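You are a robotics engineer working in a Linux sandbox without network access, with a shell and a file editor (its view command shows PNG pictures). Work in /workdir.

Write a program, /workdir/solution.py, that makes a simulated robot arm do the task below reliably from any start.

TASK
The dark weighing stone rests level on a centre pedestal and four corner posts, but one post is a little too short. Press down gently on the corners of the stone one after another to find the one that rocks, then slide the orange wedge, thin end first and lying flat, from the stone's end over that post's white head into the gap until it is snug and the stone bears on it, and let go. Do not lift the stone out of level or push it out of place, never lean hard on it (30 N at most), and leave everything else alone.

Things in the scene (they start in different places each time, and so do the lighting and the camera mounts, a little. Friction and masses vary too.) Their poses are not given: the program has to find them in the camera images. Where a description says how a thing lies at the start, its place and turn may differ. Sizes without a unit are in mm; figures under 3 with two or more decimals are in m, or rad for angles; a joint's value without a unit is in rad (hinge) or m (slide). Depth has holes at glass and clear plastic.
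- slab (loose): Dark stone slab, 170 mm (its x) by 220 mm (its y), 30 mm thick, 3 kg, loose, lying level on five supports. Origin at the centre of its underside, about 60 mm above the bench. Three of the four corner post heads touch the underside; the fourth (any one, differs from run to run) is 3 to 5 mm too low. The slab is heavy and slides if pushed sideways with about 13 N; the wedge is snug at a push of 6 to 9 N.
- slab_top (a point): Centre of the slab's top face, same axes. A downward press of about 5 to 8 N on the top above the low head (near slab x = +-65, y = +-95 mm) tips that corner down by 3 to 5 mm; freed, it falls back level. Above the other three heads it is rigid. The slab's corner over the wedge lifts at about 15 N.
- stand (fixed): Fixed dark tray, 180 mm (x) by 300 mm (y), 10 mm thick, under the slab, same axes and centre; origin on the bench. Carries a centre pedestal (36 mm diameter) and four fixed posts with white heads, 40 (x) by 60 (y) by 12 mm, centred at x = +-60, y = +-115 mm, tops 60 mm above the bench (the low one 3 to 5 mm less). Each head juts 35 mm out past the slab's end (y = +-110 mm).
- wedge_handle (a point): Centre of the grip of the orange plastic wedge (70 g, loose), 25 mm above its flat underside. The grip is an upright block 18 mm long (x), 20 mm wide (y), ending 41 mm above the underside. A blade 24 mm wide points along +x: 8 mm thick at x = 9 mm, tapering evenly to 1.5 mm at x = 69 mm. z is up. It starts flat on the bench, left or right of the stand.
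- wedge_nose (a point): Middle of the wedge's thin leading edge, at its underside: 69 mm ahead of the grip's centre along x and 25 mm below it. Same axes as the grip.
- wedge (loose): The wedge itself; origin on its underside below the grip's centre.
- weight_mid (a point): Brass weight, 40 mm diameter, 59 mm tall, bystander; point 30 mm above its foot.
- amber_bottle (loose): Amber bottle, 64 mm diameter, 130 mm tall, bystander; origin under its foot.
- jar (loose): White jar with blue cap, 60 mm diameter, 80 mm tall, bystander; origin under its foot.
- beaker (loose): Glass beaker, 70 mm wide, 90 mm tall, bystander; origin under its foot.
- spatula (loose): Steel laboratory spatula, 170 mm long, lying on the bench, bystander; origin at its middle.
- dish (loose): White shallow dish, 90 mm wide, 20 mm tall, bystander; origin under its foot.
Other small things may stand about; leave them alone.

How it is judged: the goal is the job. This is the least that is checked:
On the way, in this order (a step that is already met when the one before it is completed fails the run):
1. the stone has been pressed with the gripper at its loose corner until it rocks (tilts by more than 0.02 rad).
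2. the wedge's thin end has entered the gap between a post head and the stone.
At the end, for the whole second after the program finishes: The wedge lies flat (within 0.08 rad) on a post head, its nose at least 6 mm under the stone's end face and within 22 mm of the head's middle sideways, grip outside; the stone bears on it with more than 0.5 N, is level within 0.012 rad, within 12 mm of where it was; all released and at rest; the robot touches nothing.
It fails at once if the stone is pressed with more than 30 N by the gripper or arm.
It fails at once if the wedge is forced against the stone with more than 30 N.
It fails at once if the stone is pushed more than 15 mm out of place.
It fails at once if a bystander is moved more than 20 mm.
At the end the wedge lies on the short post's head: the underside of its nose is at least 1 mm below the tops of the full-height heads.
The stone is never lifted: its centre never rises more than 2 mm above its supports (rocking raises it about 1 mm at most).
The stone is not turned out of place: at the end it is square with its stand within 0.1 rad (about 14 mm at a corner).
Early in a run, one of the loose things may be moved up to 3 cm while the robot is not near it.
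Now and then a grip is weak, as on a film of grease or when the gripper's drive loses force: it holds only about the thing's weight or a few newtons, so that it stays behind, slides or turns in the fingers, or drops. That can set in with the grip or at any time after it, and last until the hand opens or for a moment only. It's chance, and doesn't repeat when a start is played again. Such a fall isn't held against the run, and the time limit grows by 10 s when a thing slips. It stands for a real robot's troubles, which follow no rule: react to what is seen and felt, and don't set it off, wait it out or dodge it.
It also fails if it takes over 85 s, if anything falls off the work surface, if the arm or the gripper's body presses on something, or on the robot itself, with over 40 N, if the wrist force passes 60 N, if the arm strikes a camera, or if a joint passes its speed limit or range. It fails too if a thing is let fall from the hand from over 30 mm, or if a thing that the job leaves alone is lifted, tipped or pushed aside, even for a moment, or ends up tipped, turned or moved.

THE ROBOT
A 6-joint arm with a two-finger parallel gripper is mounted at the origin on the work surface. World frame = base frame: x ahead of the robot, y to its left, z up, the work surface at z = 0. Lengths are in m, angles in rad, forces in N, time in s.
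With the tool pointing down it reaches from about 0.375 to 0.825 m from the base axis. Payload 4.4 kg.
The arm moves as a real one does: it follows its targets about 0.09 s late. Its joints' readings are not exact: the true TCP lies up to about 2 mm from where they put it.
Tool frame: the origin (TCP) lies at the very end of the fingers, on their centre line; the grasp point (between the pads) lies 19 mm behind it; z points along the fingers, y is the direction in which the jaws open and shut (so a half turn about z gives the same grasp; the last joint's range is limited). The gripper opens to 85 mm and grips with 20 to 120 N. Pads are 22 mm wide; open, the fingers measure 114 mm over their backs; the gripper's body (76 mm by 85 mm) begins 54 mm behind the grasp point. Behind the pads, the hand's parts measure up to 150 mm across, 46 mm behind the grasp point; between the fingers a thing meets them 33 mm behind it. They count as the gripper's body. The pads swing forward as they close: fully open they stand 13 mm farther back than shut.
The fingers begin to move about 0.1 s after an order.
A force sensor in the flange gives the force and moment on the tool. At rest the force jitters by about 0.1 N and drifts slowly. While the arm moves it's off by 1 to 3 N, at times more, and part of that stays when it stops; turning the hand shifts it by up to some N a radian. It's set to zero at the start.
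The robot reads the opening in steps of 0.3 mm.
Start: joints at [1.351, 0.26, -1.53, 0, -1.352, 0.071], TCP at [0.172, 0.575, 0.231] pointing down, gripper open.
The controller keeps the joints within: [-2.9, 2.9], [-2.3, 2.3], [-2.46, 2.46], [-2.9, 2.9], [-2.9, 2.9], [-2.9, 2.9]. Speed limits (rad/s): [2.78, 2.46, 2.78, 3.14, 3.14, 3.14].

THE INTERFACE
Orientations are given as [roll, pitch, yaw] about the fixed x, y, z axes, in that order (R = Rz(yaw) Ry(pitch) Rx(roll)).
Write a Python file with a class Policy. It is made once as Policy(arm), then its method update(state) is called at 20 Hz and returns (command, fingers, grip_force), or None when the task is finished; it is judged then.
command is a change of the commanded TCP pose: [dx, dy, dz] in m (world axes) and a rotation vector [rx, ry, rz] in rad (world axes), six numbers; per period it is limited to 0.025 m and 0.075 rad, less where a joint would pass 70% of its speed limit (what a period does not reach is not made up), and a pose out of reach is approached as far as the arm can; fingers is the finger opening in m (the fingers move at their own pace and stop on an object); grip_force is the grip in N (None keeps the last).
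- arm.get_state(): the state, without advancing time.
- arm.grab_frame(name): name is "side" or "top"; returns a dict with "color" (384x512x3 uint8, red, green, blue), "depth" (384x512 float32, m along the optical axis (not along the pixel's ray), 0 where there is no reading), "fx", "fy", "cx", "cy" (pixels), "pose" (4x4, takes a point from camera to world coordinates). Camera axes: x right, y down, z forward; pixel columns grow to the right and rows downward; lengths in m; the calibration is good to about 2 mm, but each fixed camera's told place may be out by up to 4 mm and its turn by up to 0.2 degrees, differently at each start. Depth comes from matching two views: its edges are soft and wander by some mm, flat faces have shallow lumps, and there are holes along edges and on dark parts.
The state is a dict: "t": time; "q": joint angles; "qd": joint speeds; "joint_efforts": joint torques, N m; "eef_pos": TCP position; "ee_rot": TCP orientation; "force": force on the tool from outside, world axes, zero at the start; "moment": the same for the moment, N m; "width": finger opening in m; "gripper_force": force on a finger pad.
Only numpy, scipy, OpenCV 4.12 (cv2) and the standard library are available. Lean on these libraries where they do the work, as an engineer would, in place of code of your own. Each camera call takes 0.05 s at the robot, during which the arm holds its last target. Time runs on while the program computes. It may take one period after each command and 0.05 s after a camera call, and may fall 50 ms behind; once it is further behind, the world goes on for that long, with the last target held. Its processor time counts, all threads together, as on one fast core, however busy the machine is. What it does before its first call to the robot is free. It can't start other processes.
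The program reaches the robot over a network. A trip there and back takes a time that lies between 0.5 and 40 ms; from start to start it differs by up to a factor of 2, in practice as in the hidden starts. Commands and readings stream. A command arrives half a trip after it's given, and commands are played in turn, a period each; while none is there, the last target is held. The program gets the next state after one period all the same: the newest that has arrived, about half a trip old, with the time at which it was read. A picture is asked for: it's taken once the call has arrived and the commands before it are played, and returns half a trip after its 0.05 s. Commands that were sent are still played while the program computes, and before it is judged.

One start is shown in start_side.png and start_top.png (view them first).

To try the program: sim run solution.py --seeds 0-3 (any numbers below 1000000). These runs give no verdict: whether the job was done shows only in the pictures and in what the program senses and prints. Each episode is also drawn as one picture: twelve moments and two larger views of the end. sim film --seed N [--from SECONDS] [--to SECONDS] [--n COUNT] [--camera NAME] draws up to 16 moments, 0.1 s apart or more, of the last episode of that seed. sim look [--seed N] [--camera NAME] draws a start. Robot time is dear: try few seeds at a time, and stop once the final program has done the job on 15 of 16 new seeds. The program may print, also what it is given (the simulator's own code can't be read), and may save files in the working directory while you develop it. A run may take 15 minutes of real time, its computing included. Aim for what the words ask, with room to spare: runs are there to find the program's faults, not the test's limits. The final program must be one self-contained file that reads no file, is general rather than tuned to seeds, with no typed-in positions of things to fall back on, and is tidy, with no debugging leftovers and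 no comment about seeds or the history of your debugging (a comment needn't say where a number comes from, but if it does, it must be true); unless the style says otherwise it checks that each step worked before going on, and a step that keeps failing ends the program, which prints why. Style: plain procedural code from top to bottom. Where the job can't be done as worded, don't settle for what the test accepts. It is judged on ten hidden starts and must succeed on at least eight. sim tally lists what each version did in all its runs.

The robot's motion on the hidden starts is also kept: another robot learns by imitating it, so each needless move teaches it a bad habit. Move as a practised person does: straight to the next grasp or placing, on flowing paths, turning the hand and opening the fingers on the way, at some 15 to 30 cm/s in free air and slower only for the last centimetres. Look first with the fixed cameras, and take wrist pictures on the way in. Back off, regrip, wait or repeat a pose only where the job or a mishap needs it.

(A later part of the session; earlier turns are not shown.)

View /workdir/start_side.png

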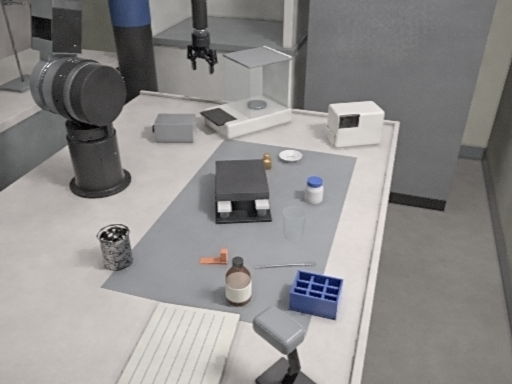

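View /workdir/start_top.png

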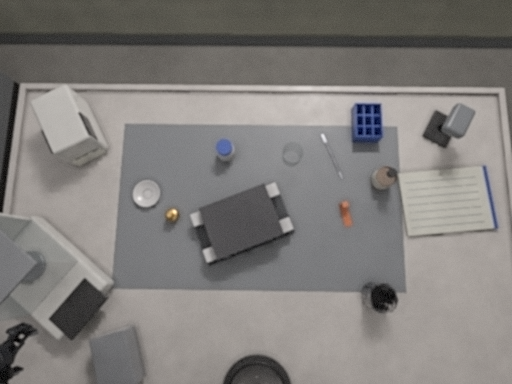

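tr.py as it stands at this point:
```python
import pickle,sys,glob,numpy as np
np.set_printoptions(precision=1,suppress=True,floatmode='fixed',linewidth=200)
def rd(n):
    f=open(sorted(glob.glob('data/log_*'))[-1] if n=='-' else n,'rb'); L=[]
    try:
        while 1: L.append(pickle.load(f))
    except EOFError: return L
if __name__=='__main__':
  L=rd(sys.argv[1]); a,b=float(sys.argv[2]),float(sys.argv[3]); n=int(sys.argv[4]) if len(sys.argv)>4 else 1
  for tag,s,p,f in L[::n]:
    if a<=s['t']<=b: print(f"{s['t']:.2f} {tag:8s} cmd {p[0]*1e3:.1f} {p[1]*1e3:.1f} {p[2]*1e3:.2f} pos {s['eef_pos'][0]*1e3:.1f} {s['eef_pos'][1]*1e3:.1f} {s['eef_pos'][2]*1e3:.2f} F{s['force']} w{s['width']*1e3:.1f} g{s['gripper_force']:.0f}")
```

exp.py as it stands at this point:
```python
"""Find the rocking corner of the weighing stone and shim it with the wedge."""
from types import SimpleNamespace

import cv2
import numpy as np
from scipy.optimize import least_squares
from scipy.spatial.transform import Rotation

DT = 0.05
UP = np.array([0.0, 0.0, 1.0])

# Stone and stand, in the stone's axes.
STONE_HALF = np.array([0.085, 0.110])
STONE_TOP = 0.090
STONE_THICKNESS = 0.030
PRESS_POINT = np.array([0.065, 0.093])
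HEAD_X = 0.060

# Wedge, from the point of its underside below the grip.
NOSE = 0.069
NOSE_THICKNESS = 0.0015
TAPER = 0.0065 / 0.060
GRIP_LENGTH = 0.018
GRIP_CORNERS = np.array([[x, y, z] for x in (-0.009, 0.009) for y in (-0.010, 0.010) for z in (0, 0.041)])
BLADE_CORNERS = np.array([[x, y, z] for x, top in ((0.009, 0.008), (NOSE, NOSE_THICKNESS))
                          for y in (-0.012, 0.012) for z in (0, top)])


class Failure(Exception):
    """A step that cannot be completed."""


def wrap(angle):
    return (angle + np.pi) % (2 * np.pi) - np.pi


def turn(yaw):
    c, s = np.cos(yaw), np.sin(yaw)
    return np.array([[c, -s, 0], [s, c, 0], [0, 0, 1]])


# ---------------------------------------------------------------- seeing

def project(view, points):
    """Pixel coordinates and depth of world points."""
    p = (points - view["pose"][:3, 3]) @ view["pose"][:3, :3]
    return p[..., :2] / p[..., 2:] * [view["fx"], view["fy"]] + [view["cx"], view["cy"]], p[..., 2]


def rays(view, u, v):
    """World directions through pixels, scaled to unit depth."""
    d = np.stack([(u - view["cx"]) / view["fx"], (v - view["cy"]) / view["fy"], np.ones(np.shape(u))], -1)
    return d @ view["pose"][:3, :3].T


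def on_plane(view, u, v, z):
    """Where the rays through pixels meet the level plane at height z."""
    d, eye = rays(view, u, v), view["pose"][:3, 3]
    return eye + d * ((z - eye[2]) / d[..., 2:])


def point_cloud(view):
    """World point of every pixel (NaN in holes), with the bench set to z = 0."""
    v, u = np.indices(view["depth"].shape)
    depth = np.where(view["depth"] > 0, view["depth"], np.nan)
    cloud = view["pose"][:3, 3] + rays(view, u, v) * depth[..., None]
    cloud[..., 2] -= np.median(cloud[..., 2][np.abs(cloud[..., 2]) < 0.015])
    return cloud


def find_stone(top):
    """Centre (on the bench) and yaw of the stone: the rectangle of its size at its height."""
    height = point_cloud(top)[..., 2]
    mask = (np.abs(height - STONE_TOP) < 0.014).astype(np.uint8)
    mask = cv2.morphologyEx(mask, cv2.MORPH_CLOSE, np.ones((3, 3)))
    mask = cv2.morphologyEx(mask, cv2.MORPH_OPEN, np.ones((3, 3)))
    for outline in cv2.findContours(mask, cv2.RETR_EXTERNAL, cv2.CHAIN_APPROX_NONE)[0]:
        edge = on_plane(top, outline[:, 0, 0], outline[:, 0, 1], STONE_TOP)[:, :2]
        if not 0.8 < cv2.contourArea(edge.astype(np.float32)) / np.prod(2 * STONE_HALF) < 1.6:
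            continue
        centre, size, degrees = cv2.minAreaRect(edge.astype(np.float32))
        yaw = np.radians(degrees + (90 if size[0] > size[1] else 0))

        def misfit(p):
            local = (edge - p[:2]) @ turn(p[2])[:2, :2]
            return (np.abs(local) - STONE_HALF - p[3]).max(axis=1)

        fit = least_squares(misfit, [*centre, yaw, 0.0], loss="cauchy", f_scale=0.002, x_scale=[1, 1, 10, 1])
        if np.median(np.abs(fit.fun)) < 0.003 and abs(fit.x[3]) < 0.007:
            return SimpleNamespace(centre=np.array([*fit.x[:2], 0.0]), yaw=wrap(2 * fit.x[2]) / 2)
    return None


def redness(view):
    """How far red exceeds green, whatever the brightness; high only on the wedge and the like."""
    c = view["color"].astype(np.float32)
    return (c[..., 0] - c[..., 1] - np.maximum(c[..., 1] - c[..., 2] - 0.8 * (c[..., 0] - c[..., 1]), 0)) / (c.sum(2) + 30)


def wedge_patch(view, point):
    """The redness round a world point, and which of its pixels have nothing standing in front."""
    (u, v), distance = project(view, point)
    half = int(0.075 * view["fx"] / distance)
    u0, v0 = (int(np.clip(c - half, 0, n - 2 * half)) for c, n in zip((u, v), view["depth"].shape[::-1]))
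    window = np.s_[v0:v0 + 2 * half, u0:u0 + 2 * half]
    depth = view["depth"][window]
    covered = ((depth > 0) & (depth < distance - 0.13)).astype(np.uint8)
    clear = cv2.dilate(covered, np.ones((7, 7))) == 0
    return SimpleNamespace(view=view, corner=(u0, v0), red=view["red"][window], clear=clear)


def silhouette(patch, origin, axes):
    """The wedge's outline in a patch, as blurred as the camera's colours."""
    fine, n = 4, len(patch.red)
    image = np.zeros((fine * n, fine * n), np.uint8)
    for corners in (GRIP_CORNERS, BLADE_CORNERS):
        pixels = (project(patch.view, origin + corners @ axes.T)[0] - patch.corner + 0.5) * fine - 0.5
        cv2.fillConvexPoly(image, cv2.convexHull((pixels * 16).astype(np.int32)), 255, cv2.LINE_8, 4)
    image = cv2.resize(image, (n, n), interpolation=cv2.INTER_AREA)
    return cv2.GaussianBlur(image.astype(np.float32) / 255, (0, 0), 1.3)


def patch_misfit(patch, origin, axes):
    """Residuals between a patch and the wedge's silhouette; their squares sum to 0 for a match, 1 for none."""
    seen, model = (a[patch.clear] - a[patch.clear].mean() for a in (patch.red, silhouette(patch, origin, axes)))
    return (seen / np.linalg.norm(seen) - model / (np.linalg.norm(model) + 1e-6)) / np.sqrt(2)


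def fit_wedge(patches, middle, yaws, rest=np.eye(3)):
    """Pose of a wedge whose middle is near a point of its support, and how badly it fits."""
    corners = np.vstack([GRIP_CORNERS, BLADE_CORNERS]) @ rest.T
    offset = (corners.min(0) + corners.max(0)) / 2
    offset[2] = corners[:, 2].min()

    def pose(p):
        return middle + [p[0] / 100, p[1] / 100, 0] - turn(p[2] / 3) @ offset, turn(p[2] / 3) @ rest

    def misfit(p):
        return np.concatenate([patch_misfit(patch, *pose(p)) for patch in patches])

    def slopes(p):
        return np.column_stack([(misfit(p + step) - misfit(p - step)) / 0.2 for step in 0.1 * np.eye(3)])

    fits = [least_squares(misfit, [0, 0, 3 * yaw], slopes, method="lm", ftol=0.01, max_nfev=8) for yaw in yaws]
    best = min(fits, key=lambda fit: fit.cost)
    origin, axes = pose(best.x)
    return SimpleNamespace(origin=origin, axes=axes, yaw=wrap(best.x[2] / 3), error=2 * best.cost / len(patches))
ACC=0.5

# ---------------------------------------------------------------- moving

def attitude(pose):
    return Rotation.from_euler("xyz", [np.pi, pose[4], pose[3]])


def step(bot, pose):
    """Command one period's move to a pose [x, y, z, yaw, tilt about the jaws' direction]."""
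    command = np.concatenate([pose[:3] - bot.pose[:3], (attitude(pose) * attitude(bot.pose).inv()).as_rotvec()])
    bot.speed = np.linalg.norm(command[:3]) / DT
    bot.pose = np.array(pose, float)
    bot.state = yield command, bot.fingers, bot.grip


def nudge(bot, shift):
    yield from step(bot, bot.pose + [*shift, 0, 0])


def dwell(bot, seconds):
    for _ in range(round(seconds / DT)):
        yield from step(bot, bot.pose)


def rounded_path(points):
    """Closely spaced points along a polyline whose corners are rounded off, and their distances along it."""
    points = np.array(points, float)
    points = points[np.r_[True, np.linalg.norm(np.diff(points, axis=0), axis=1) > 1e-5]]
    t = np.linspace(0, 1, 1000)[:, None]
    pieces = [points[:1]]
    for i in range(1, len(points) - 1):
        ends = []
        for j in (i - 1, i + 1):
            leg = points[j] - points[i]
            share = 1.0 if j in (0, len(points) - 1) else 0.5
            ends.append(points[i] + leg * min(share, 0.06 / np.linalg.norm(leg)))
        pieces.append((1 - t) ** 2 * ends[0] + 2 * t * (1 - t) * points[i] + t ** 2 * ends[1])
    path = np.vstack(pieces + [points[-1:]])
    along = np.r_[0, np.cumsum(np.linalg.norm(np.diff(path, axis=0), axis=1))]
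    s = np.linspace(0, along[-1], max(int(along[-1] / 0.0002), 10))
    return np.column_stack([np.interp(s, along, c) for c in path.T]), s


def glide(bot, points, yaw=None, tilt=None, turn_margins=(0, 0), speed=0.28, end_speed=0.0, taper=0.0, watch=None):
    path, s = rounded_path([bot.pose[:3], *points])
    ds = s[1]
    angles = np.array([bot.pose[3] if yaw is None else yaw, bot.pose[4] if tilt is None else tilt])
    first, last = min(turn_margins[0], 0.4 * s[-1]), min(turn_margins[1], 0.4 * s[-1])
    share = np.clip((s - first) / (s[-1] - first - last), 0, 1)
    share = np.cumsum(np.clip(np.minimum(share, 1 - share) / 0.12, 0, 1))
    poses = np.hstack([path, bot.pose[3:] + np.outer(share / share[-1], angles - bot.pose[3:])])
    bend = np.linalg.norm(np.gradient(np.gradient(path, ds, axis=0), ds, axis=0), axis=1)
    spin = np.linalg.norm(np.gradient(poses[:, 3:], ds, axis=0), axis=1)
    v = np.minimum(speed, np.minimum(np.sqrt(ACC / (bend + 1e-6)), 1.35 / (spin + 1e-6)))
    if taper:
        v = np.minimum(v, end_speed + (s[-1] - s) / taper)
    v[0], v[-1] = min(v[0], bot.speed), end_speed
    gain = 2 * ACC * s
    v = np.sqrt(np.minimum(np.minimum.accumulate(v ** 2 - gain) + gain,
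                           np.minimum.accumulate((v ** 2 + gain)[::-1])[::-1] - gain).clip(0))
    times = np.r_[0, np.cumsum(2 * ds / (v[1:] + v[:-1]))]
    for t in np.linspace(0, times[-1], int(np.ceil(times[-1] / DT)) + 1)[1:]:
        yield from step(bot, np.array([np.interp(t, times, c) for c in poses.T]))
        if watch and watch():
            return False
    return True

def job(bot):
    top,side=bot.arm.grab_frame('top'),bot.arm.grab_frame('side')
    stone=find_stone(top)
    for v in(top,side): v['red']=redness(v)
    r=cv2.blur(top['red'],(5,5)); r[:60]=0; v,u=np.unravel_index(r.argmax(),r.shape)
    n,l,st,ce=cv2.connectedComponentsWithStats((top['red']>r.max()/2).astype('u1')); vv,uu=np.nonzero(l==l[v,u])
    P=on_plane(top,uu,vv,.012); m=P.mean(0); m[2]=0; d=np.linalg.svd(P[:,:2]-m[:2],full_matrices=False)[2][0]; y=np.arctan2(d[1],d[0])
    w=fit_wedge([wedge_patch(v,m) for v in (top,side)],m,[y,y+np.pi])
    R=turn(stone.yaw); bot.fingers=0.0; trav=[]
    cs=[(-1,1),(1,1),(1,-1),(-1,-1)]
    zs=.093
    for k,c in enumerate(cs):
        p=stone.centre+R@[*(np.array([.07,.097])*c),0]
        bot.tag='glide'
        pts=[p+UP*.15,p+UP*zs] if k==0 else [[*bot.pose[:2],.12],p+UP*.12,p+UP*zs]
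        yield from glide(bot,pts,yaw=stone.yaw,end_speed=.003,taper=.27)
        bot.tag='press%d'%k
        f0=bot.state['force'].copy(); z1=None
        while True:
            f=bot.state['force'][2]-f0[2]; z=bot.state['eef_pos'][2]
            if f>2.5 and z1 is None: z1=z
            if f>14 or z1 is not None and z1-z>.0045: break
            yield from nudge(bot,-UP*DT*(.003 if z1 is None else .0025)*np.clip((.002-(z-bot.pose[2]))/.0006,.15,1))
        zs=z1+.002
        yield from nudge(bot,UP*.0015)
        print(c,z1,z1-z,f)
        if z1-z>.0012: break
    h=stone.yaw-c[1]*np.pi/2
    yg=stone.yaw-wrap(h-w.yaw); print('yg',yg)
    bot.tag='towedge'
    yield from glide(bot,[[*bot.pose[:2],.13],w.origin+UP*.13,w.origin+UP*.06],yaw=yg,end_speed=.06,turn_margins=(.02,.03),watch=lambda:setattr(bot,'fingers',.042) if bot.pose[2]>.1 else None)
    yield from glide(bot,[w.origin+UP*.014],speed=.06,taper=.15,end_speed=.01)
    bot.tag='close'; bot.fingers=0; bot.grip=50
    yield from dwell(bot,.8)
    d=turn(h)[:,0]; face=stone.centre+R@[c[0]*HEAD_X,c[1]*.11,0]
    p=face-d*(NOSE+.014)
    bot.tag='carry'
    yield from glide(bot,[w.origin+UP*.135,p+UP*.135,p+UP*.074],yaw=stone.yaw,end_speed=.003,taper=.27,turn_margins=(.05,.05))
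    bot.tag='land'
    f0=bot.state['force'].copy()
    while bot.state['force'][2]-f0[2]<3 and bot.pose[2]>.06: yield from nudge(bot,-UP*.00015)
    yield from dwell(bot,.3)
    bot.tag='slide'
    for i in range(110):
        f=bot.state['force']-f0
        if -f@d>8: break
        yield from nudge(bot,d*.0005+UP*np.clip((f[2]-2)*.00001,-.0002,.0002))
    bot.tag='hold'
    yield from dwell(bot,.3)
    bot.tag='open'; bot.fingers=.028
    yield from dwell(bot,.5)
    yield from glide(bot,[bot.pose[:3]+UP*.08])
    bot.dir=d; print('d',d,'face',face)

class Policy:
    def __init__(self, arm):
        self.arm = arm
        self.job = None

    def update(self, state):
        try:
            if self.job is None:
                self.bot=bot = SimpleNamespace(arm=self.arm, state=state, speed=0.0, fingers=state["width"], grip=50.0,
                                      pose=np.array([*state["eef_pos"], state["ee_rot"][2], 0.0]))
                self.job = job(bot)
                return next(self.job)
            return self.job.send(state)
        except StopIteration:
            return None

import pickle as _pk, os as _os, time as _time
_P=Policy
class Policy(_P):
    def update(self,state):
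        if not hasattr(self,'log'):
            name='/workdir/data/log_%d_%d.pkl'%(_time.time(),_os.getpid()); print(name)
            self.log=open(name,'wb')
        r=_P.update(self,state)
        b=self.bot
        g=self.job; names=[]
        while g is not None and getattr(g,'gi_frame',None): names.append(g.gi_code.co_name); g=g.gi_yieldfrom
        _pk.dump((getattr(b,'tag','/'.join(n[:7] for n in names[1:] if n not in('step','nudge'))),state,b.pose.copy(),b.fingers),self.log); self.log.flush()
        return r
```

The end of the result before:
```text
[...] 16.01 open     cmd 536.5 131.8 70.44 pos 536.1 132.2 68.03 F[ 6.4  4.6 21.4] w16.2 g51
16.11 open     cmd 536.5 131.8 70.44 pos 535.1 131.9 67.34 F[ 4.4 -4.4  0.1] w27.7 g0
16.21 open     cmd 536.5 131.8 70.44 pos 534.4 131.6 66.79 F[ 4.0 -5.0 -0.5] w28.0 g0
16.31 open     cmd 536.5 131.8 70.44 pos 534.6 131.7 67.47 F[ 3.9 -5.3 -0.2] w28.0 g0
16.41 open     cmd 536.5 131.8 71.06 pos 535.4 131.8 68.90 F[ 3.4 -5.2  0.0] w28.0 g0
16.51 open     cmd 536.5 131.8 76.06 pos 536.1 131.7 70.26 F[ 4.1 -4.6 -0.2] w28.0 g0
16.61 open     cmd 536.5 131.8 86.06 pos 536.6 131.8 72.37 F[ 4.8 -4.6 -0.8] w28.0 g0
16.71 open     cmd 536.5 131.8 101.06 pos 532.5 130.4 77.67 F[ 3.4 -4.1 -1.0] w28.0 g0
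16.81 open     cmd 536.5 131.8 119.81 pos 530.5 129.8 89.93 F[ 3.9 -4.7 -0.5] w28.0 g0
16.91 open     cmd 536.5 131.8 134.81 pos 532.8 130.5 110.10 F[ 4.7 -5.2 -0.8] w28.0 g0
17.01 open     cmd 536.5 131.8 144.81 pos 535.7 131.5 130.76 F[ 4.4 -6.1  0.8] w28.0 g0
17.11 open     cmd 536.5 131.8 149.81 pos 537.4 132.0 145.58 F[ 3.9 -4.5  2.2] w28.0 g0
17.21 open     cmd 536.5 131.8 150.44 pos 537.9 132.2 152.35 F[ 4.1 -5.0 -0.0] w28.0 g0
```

```bash
cd /workdir; cat > solution.py <<'E'
"""Find the corner at which the weighing stone rocks, and shim it with the wedge.

The job is written as generators: every `yield` hands one command to the arm
and gets the next state back. `job`, near the end, lists the steps.
"""
from types import SimpleNamespace

import cv2
import numpy as np
from scipy.optimize import least_squares
from scipy.spatial.transform import Rotation

DT = 0.05
UP = np.array([0.0, 0.0, 1.0])

# The stone and its stand, in the stone's axes.
STONE_HALF = np.array([0.085, 0.110])
STONE_TOP = 0.090
HIGHEST_LOW_HEAD = 0.057
HEAD_X = 0.060
PRESS_POINT = np.array([0.070, 0.097])

# The wedge, from the point of its underside below the grip.
NOSE = 0.069
GRIP_CORNERS = np.array([[x, y, z] for x in (-0.009, 0.009) for y in (-0.010, 0.010) for z in (0, 0.041)])
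BLADE_CORNERS = np.array([[x, y, z] for x, top in ((0.009, 0.008), (NOSE, 0.0015))
                          for y in (-0.012, 0.012) for z in (0, top)])

# The arm.
WRIST_TO_TCP = 0.365
LAST_JOINT_RANGE = 2.85
TRAVEL_SPEED = 0.28
TURN_SPEED = 1.35
ACCELERATION = 0.5
CREEP_SPEED = 0.003
GRIP_FORCE = 40.0

# The handling.
HOLD_HEIGHT = 0.014      # fingertips above the wedge's underside, clear of the blade
OPEN_WIDTH = 0.044
LOOSE_WIDTH = 0.022
RELEASE_WIDTH = 0.030
LANDING_GAP = 0.014      # nose to the stone's end face at touch-down
LANDING_PITCH = 0.07     # nose down
CAPTIVE_DEPTH = 0.009    # with its nose this far in, the wedge cannot tip off the head
SNUG_FORCE = 7.5
TRIES = 4


class Failure(Exception):
    """The job cannot be completed."""


def wrap(angle):
    return (angle + np.pi) % (2 * np.pi) - np.pi


def turn(yaw):
    return Rotation.from_euler("z", yaw).as_matrix()


# ---------------------------------------------------------------- seeing

def project(view, points):
    """Pixel coordinates of world points."""
    p = (points - view["pose"][:3, 3]) @ view["pose"][:3, :3]
    return p[..., :2] / p[..., 2:] * [view["fx"], view["fy"]] + [view["cx"], view["cy"]]


def rays(view, u, v):
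    """World directions through pixels, scaled to unit depth."""
    d = np.stack([(u - view["cx"]) / view["fx"], (v - view["cy"]) / view["fy"], np.ones(np.shape(u))], -1)
    return d @ view["pose"][:3, :3].T


def on_plane(view, u, v, z):
    """Where the rays through pixels meet the level plane at height z."""
    d, eye = rays(view, u, v), view["pose"][:3, 3]
    return eye + d * ((z - eye[2]) / d[..., 2:])


def take_view(bot, name):
    """A picture with, for each pixel, its height above the bench (NaN in holes) and its redness."""
    view = dict(bot.arm.grab_frame(name), name=name)
    view["pose"] = view["pose"].copy()
    view["pose"][:3, 3] += bot.camera_shift[name]
    v, u = np.ogrid[:view["depth"].shape[0], :view["depth"].shape[1]]
    a, b, c, eye = view["pose"][2]
    height = eye + view["depth"] * (a * (u - view["cx"]) / view["fx"] + b * (v - view["cy"]) / view["fy"] + c)
    height[view["depth"] == 0] = np.nan
    sample = height[::4, ::4]
    view["height"] = height - np.median(sample[np.abs(sample) < 0.015])
    red, green, blue = cv2.split(view["color"].astype(np.float32))
    yellowness = np.maximum(green - blue - 0.8 * (red - green), 0)
    view["red"] = (red - green - yellowness) / (red + green + blue + 30)
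    return view


def find_stone(top):
    """Centre (on the bench) and yaw of the stone: the rectangle of its size at its height."""
    mask = (np.abs(top["height"] - STONE_TOP) < 0.014).astype(np.uint8)
    mask = cv2.morphologyEx(mask, cv2.MORPH_CLOSE, np.ones((3, 3)))
    mask = cv2.morphologyEx(mask, cv2.MORPH_OPEN, np.ones((3, 3)))
    for outline in cv2.findContours(mask, cv2.RETR_EXTERNAL, cv2.CHAIN_APPROX_NONE)[0]:
        edge = on_plane(top, outline[:, 0, 0], outline[:, 0, 1], STONE_TOP)[:, :2]
        if not 0.8 < cv2.contourArea(edge.astype(np.float32)) / np.prod(2 * STONE_HALF) < 1.6:
            continue
        centre, size, degrees = cv2.minAreaRect(edge.astype(np.float32))
        yaw = np.radians(degrees + (90 if size[0] > size[1] else 0))

        def misfit(p):
            local = (edge - p[:2]) @ turn(p[2])[:2, :2]
            return (np.abs(local) - STONE_HALF - p[3]).max(axis=1)

        fit = least_squares(misfit, [*centre, yaw, 0.0], loss="cauchy", f_scale=0.002, x_scale=[1, 1, 10, 1])
        if np.median(np.abs(fit.fun)) < 0.003 and abs(fit.x[3]) < 0.007:
            return SimpleNamespace(centre=np.array([*fit.x[:2], 0.0]), yaw=wrap(2 * fit.x[2]) / 2)
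    return None


def find_obstacles(top):
    """Points of whatever stands on the bench. Depth holes are glass, taken to be 0.11 m tall."""
    v, u = np.nonzero((top["height"] > 0.012) & (top["height"] < 0.2))
    solid = on_plane(top, u, v, top["height"][v, u, None])
    holes = cv2.morphologyEx(np.isnan(top["height"]).astype(np.uint8), cv2.MORPH_OPEN, np.ones((4, 4)))
    v, u = np.nonzero(holes)
    return np.vstack([solid, on_plane(top, u, v, 0.05) + 0.06 * UP])


def tallest_between(obstacles, start, end, radius):
    """Height of the tallest thing within a radius of the way from start to end."""
    way, offsets = (end - start)[:2], obstacles[:, :2] - start[:2]
    share = np.clip(offsets @ way / max(way @ way, 1e-9), 0, 1)
    near = np.linalg.norm(offsets - np.outer(share, way), axis=1) < radius
    return obstacles[near, 2].max(initial=0.0)


def wedge_patch(view, point):
    """The redness round a point of the wedge's support, or None if the wedge is not in plain sight there."""
    half = int(0.075 * view["fx"] / np.linalg.norm(point - view["pose"][:3, 3]))
    u0, v0 = np.clip(project(view, point + 0.012 * UP) - half, 0, np.array(view["red"].shape[::-1]) - 2 * half).astype(int)
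    window = np.s_[v0:v0 + 2 * half, u0:u0 + 2 * half]
    red = view["red"][window]
    clear = cv2.dilate((view["height"][window] > point[2] + 0.06).astype(np.uint8), np.ones((5, 5))) == 0
    if np.sum(red > 0.06) < 30 or clear[red > 0.06].mean() < 0.85:
        return None
    return SimpleNamespace(view=view, corner=(u0, v0), red=red, clear=clear)


def silhouette(patch, origin, axes):
    """The wedge's outline in a patch, as blurred as the camera's colours."""
    fine, n = 4, len(patch.red)
    image = np.zeros((fine * n, fine * n), np.uint8)
    for corners in (GRIP_CORNERS, BLADE_CORNERS):
        pixels = (project(patch.view, origin + corners @ axes.T) - patch.corner + 0.5) * fine - 0.5
        cv2.fillConvexPoly(image, cv2.convexHull((pixels * 16).astype(np.int32)), 255, cv2.LINE_8, 4)
    image = cv2.resize(image, (n, n), interpolation=cv2.INTER_AREA)
    return cv2.GaussianBlur(image.astype(np.float32) / 255, (0, 0), 1.3)


def patch_misfit(patch, origin, axes):
    """Residuals of a patch against the wedge's silhouette; their squares sum to 0 for a match, 1 for none."""
    seen, model = (a[patch.clear] - a[patch.clear].mean() for a in (patch.red, silhouette(patch, origin, axes)))
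    return (seen / np.linalg.norm(seen) - model / (np.linalg.norm(model) + 1e-6)) / np.sqrt(2)


def fit_wedge(patches, middle, yaw, roll=0.0):
    """Fit the pose of a wedge that lies, rolled about its length, with its middle near a point of its support."""
    rolled = Rotation.from_euler("x", roll).as_matrix()
    corners = np.vstack([GRIP_CORNERS, BLADE_CORNERS]) @ rolled.T
    offset = (corners.min(0) + corners.max(0)) / 2
    offset[2] = corners[:, 2].min()
    steps = np.array([0.001, 0.001, 0.03])

    def pose(p):
        x, y, swing = p * steps
        heading = turn(yaw + swing)
        return middle + [x, y, 0] - heading @ offset, heading @ rolled

    def misfit(p):
        origin, axes = pose(p)
        return np.concatenate([patch_misfit(patch, origin, axes) for patch in patches])

    def slopes(p):
        return np.column_stack([(misfit(p + step) - misfit(p - step)) / 2 for step in np.eye(3)])

    fit = least_squares(misfit, np.zeros(3), slopes, method="lm", ftol=0.01, max_nfev=8)
    origin, axes = pose(fit.x)
    return SimpleNamespace(origin=origin, axes=axes, yaw=wrap(yaw + fit.x[2] * steps[2]), roll=roll,
                           middle=middle + [*(fit.x * steps)[:2], 0], patches=patches,
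                           error=2 * fit.cost / len(patches))


def find_wedge(views, rolls=(0.0,)):
    """The wedge, lying on the bench or on the stone; None if no orange patch has its shape."""
    for view in views:
        orange = (view["red"] > 0.06) & (view["height"] > -0.02) & (view["height"] < 0.15)
        _, labels, stats, _ = cv2.connectedComponentsWithStats(orange.astype(np.uint8))
        for label in np.flatnonzero((stats[:, cv2.CC_STAT_AREA] > 30) & (stats[:, cv2.CC_STAT_AREA] < 900)):
            v, u = np.nonzero(labels == label)
            support = STONE_TOP if np.median(view["height"][v, u]) > STONE_TOP - 0.01 else 0.0
            points = on_plane(view, u, v, support + 0.012)
            middle = points.mean(0) - 0.012 * UP
            patches = [patch for patch in (wedge_patch(each, middle) for each in views) if patch]
            if not patches:
                continue
            axis = np.linalg.eigh(np.cov(points[:, :2].T))[1][:, 1]
            yaws = np.arctan2(axis[1], axis[0]) + np.arange(0, 2 * np.pi, np.pi if view["name"] == "top" else np.pi / 3)
            wedge = min((fit_wedge(patches, middle, yaw, roll) for yaw in yaws for roll in rolls), key=lambda w: w.error)
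            if wedge.error < 0.11:
                return wedge
    return None


def survey(bot):
    """Find the stone, the wedge and the obstacles, and make the two cameras agree on the wedge."""
    for _ in range(TRIES):
        views = [take_view(bot, "top"), take_view(bot, "side")]
        stone, wedge = find_stone(views[0]), find_wedge(views)
        if stone and wedge:
            break
    else:
        raise Failure("cannot find the " + ("wedge" if stone else "stone"))
    if len(wedge.patches) == 2:
        by_top, by_side = (fit_wedge([patch], wedge.middle, wedge.yaw).middle for patch in wedge.patches)
        bot.camera_shift = {"top": 0.3 * (by_side - by_top), "side": 0.7 * (by_top - by_side)}
        stone.centre += bot.camera_shift["top"]
    return SimpleNamespace(stone=stone, wedge=wedge, obstacles=find_obstacles(views[0]))


# ---------------------------------------------------------------- moving
# A pose is [x, y, z, yaw, lean_x, lean_y]: the hand points down, turned by yaw
# and then leant by a level rotation vector.

def attitude(pose):
    return Rotation.from_rotvec([pose[4], pose[5], 0]) * Rotation.from_euler("xyz", [np.pi, 0, pose[3]])


def step(bot, pose):
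    """Command one period's move to a pose."""
    command = np.concatenate([pose[:3] - bot.pose[:3], (attitude(pose) * attitude(bot.pose).inv()).as_rotvec()])
    bot.speed = np.linalg.norm(command[:3]) / DT
    bot.pose = pose
    bot.state = yield command, bot.fingers, GRIP_FORCE
    bot.forces = bot.forces[-3:] + [bot.state["force"]]


def nudge(bot, shift, lean=(0, 0)):
    yield from step(bot, bot.pose + [*shift, 0, *lean[:2]])


def creep_down(bot, speed):
    """One period of slow descent. The target waits for sticking joints, which would otherwise catch up with a jerk."""
    lead = bot.state["eef_pos"][2] - bot.pose[2]
    yield from nudge(bot, -UP * speed * DT * np.clip((0.0014 + 0.2 * speed - lead) / 0.0006, 0.15, 1))


def rounded_path(points):
    """Closely spaced points along a polyline with its corners rounded off, and their distances along it."""
    points = np.array(points, float)
    points = points[np.r_[True, np.linalg.norm(np.diff(points, axis=0), axis=1) > 1e-5]]
    t = np.linspace(0, 1, 1000)[:, None]
    pieces = [points[:1]]
    for i in range(1, len(points) - 1):
        ends = []
        for j in (i - 1, i + 1):
            leg = points[j] - points[i]
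            share = 1.0 if j in (0, len(points) - 1) else 0.5
            ends.append(points[i] + leg * min(share, 0.06 / np.linalg.norm(leg)))
        pieces.append((1 - t) ** 2 * ends[0] + 2 * t * (1 - t) * points[i] + t ** 2 * ends[1])
    path = np.vstack(pieces + [points[-1:]])
    along = np.r_[0, np.cumsum(np.linalg.norm(np.diff(path, axis=0), axis=1))]
    s = np.linspace(0, along[-1], max(int(along[-1] / 0.0002), 50))
    return np.column_stack([np.interp(s, along, c) for c in path.T]), s


def glide(bot, points, yaw=None, lean=(0, 0), turn_margins=(0, 0), ease_in=None, ease_out=(0.02, 0.1), watch=None):
    """Follow a smooth path through points, turning the hand on the way.

    The hand does not turn within turn_margins of the path's ends. An ease is
    (speed at that end, time constant): near the end the speed goes with the
    distance from it, which keeps the heavy joints from overshooting. Returns
    False if `watch`, called every period, stopped the move.
    """
    path, s = rounded_path([bot.pose[:3], *points])
    ds = s[1]
    first, last = np.minimum(turn_margins, 0.42 * s[-1])
    rate = np.clip(np.minimum(s - first, s[-1] - last - s) / (0.1 * (s[-1] - first - last)), 0, 1)
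    change = np.array([bot.pose[3] if yaw is None else yaw, *lean[:2]]) - bot.pose[3:]
    poses = np.hstack([path, bot.pose[3:] + np.outer(np.cumsum(rate) / rate.sum(), change)])

    bend = np.linalg.norm(np.gradient(np.gradient(path, ds, axis=0), ds, axis=0), axis=1)
    spin = np.linalg.norm(np.gradient(poses[:, 3:], ds, axis=0), axis=1)
    v = np.min([np.full_like(s, TRAVEL_SPEED), np.sqrt(ACCELERATION / (bend + 1e-6)), TURN_SPEED / (spin + 1e-6),
                ease_out[0] + (s[-1] - s) / ease_out[1]], axis=0)
    if ease_in:
        v = np.minimum(v, ease_in[0] + s / ease_in[1])
    v[0] = min(v[0], bot.speed)
    gain = 2 * ACCELERATION * s
    v = np.sqrt(np.minimum(np.minimum.accumulate(v ** 2 - gain) + gain,
                           np.minimum.accumulate((v ** 2 + gain)[::-1])[::-1] - gain).clip(0))

    times = np.r_[0, np.cumsum(2 * ds / (v[1:] + v[:-1]))]
    for t in np.linspace(0, times[-1], int(np.ceil(times[-1] / DT)) + 1)[1:]:
        yield from step(bot, np.array([np.interp(t, times, c) for c in poses.T]))
        if watch and watch():
            return False
    return True


def arch(bot, goal, height):
    """Way points up to a height, across, and down to a goal."""
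    return [[*bot.pose[:2], max(height, bot.pose[2])], [*goal[:2], height], goal]


def last_joint(bot, point, yaw):
    """The last joint's angle with the hand at a point and yaw."""
    return np.arctan2(point[1], point[0]) + bot.shoulder_offset / np.linalg.norm(point[:2]) - yaw


# ---------------------------------------------------------------- finding the loose corner

def press(bot, force_limit):
    """Press down with the shut fingers. Returns the height of first touch and how far the stone gave way."""
    zero, touch = np.mean(bot.forces, axis=0)[2], None
    while True:
        force, z = bot.state["force"][2] - zero, bot.state["eef_pos"][2]
        if touch is None and force > 2.5:
            touch = z
        if force > force_limit or (touch is not None and touch - z > 0.0028):
            break
        if bot.pose[2] < STONE_TOP - 0.012:
            raise Failure("the stone is not under the fingers")
        yield from creep_down(bot, CREEP_SPEED if touch is None else 0.8 * CREEP_SPEED)
    yield from nudge(bot, 0.0015 * UP)
    return touch, touch - z


def find_loose_corner(bot, scene):
    """Press the corners in turn, round the stone from the nearest. Returns the signs of the one that rocks."""
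    stone = scene.stone
    corners = [np.array(signs) for signs in ((-1, 1), (1, 1), (1, -1), (-1, -1))]
    points = [stone.centre + turn(stone.yaw) @ [*(signs * PRESS_POINT), 0] for signs in corners]
    nearest = np.argmin([np.linalg.norm(point - bot.pose[:3]) for point in points])
    bot.fingers = 0.0
    touch = None
    for force_limit in (13.0, 17.0):
        for i in (nearest + np.arange(4)) % 4:
            if touch is None:
                way = [points[i] + (STONE_TOP + 0.065) * UP, points[i] + (STONE_TOP + 0.003) * UP]
            else:
                way = arch(bot, points[i] + (touch + 0.002) * UP, STONE_TOP + 0.03)
            yield from glide(bot, way, yaw=stone.yaw, turn_margins=(0, 0.05), ease_out=(CREEP_SPEED, 0.27))
            touch, give = yield from press(bot, force_limit)
            print(f"corner {corners[i]}: touched at {touch * 1000:.1f} mm, gave {give * 1000:.1f} mm")
            if give > 0.0016:
                return corners[i]
    raise Failure("no corner of the stone rocks")


# ---------------------------------------------------------------- handling the wedge

def holding(bot):
    return 0.012 < bot.state["width"] < 0.026


def set_fingers(bot, width):
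    """Move the fingers and wait until they have arrived or stopped on something."""
    bot.fingers = width
    for i in range(30):
        before = bot.state["width"]
        yield from step(bot, bot.pose)
        if abs(bot.state["width"] - width) < 0.001 or (i > 2 and abs(bot.state["width"] - before) < 0.0005):
            return


def plan_yaws(bot, wedge, slot):
    """Hand yaws to grip the wedge by its ends and to insert it, with the least turning; None if out of range."""
    plans = []
    for at_slot in slot.yaw + np.pi / 2 + np.pi * np.arange(-3, 3):
        for at_wedge in at_slot - wrap(slot.yaw - wedge.yaw) + 2 * np.pi * np.arange(-1, 2):
            if (abs(last_joint(bot, wedge.origin, at_wedge)) < LAST_JOINT_RANGE
                    and abs(last_joint(bot, slot.mouth - NOSE * slot.inward, at_slot)) < LAST_JOINT_RANGE - 0.15):
                plans.append((at_wedge, at_slot))
    return min(plans, key=lambda p: abs(p[0] - bot.pose[3]) + abs(p[1] - p[0]), default=None)


def grasp(bot, scene, point, yaw, lean=(0, 0)):
    """Bring the fingertips to a point, opening on the way, and close them. True if they hold the wedge."""
    height = max(tallest_between(scene.obstacles, bot.pose[:3], point, 0.06) + 0.03, point[2] + 0.06)
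    start = bot.pose[:3]

    def open_on_the_way():
        if np.linalg.norm(bot.state["eef_pos"] - start) > 0.01:
            bot.fingers = OPEN_WIDTH
        return bot.pose[2] < point[2] + 0.04 and bot.state["force"][2] - bot.forces[0][2] > 12

    if not (yield from glide(bot, arch(bot, point, height), yaw, lean, turn_margins=(0.015, 0.05),
                             ease_out=(0.015, 0.2), watch=open_on_the_way)):
        return False
    yield from set_fingers(bot, 0.0)
    return holding(bot)


def carry(bot, scene, slot, yaw):
    """Carry the wedge to the low head and set its nose down on it. Returns the force at rest, or None."""
    start = bot.pose[:3]
    drop = HOLD_HEIGHT + NOSE * LANDING_PITCH
    goal = slot.mouth - (LANDING_GAP + NOSE - HOLD_HEIGHT * LANDING_PITCH) * slot.inward
    goal[2] = HIGHEST_LOW_HEAD + 0.002 + drop
    height = max(tallest_between(scene.obstacles, start, goal, 0.085), STONE_TOP) + drop + 0.018
    way = arch(bot, goal, height)
    way[1] -= 0.02 * slot.inward
    rise = max(tallest_between(scene.obstacles, start, start, 0.09) + HOLD_HEIGHT - start[2], 0.0) + 0.01

    def trouble():
        return not holding(bot) or (bot.pose[2] < height - 0.02 and bot.state["force"][2] - bot.forces[0][2] > 5)

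    arrived = yield from glide(bot, way, yaw, LANDING_PITCH * slot.sideways, turn_margins=(rise, 0.06),
                               ease_out=(0.005, 0.25), watch=trouble)
    if not arrived:
        return None
    zero = np.mean(bot.forces, axis=0)
    while bot.state["force"][2] - zero[2] < 1.5:
        if not holding(bot) or bot.pose[2] < goal[2] - 0.012:
            return None
        yield from creep_down(bot, 0.004)
    return zero


def slide_in(bot, slot, zero):
    """Slide the wedge in until it is snug. Returns how deep its nose is, or None if it did not tighten.

    The hand swings about the wrist, which lays the wedge flat and spares the
    large joints a reversal. Once the nose is under the stone the fingers
    loosen, so that the wedge finds its own seat while the rear one pushes.
    """
    loose = False
    while True:
        force = bot.state["force"] - zero
        push = -force @ slot.inward
        depth = (bot.state["eef_pos"] - slot.mouth) @ slot.inward + NOSE
        if not loose and (depth > CAPTIVE_DEPTH or push > 5 + 0.5 * abs(force[2])):
            if depth < 0.005:
                return None
            loose, bot.fingers = True, LOOSE_WIDTH
        if loose and bot.state["width"] > LOOSE_WIDTH - 0.002 and push > SNUG_FORCE:
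            return depth - 0.003
        if depth > 0.046 or not holding(bot):
            return None
        advance = DT * (0.007 if loose and push > 2 else 0.014)
        swing = advance / WRIST_TO_TCP
        sink = 0.03 * advance if loose else NOSE * swing + np.clip(0.00003 * (3 - force[2]), -0.0002, 0.0001)
        yield from nudge(bot, advance * slot.inward - sink * UP, -swing * slot.sideways)


def job(bot):
    scene = survey(bot)
    corner = yield from find_loose_corner(bot, scene)
    stone = scene.stone
    heading = stone.yaw - corner[1] * np.pi / 2
    slot = SimpleNamespace(yaw=heading, inward=turn(heading)[:, 0], sideways=turn(heading)[:, 1],
                           mouth=stone.centre + turn(stone.yaw) @ [*(corner * [HEAD_X, STONE_HALF[1]]), 0])
    w = find_wedge([take_view(bot, "top"), take_view(bot, "side")])
    print('wedge', scene.wedge.origin, scene.wedge.yaw, w and (w.origin, w.yaw, w.error, len(w.patches)))
    wedge = w or scene.wedge
    yaws = plan_yaws(bot, wedge, slot)
    print(yaws)
    print((yield from grasp(bot, scene, wedge.origin + HOLD_HEIGHT * UP, yaws[0])))
    zero = yield from carry(bot, scene, slot, yaws[1])
    print(zero, slot.inward)
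    print((yield from slide_in(bot, slot, zero)))
    bot.fingers = RELEASE_WIDTH
    yield from nudge(bot, -0.002 * slot.inward)
    yield from set_fingers(bot, RELEASE_WIDTH)
    yield from glide(bot, [bot.pose[:3] + 0.09 * UP], turn_margins=(0.035, 0), ease_in=(0.02, 0.3))


class Policy:
    def __init__(self, arm):
        self.arm = arm
        self.job = None

    def update(self, state):
        try:
            if self.job is not None:
                return self.job.send(state)
            x, y, z = state["eef_pos"]
            self.bot = SimpleNamespace(
                arm=self.arm, state=state, forces=[state["force"]], fingers=state["width"], speed=0.0,
                pose=np.array([x, y, z, state["ee_rot"][2], 0.0, 0.0]),
                shoulder_offset=(state["q"][0] - np.arctan2(y, x)) * np.hypot(x, y),
                camera_shift={"top": np.zeros(3), "side": np.zeros(3)})
            self.job = job(self.bot)
            return next(self.job)
        except StopIteration:
            return None
        except Failure as failure:
            print("Giving up:", failure)
            return None
E
cat > tr2.py <<'E'
from tr import *
L=rd(sys.argv[1]); pat=sys.argv[2]; n=int(sys.argv[3]) if len(sys.argv)>3 else 1
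import re
sl=[x for x in L if 'slide' in x[0]]
d=(sl[-1][2]-sl[0][2])[:3]*[1,1,0]; d/=np.linalg.norm(d); e=np.cross([0,0,1],d); p0=sl[0][2][:3]*[1,1,0]; k=[x[0] for x in L].index(sl[0][0]); f0=np.mean([x[1]['force'] for x in L[k-14:k-8]],0)
R=np.array([d,e,[0,0,1]])
from scipy.spatial.transform import Rotation as Ro
for tag,s,p,f in [x for x in L if re.search(pat,x[0]) and x[1]['t']>sl[0][1]['t']-1.5][::n]:
    z=R@Ro.from_euler('xyz',s['ee_rot']).as_matrix()[:,2]
    print(f"{s['t']:.2f} {tag[-14:]:14s} cmd",R@(p[:3]-p0)*1e3,'pos',R@(s['eef_pos']-p0)*1e3,'pitch %.3f roll %.3f'%(-z[0],z[1]),'F',R@(s['force']-f0),'w%.1f'%(s['width']*1e3),'dq',(s['q']-sl[0][1]['q'])*1e3)
E
cat solution.py p_log.py > exp.py; sim run exp.py --seeds 0; python3 tr2.py - . 2
```

```text
seed 0: stopped at 9.57 s: the program stopped with an error, or used up its computing time (9.57 s)
  peaks (forces smoothed over 0.04 s; joint_speed as a share of its limit): {'wrist_N': 27.71, 'joint_speed': 0.49}
  printed:
    Traceback (most recent call last):
      File "/workdir/exp.py", line 509, in update
        r=_P.update(self,state)
      File "/workdir/exp.py", line 487, in update
        return self.job.send(state)
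               ~~~~~~~~~~~~~^^^^^^^
      File "/workdir/exp.py", line 472, in job
        print((yield from slide_in(bot, slot, zero)))
               ^^^^^^^^^^^^^^^^^^^^^^^^^^^^^^^^^^^^
      File "/workdir/exp.py", line 440, in slide_in
        force = bot.state["force"] - zero
                ~~~~~~~~~~~~~~~~~~~^~~~~~
    TypeError: unsupported operand type(s) for -: 'float' and 'NoneType'
    /workdir/data/log_1799214599_4152.pkl
    corner [-1  1]: touched at 88.9 mm, gave 2.8 mm
    wedge [5.10138704e-01 2.72994620e-01 1.04083409e-17] -2.50804568464289 (array([5.14842179e-01, 2.55856686e-01, 1.04083409e-17]), np.float64(-2.6081962540000063), np.float64(0.04120734935774097), 1)
    (np.float64(-1.0373999272051098), np.float64(-0.1471351154254501))
    True
    None [-0.14660481 -0.98919514 -0.        ]
seed 0 drawn, picture: /workdir/pics/film_12_0.png
1 run
Traceback (most recent call last):
  File "/workdir/tr2.py", line 5, in <module>
    d=(sl[-1][2]-sl[0][2])[:3]*[1,1,0]; d/=np.linalg.norm(d); e=np.cross([0,0,1],d); p0=sl[0][2][:3]*[1,1,0]; k=[x[0] for x in L].index(sl[0][0]); f0=np.mean([x[1]['force'] for x in L[k-14:k-8]],0)
       ~~^^^^
IndexError: list index out of range
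```

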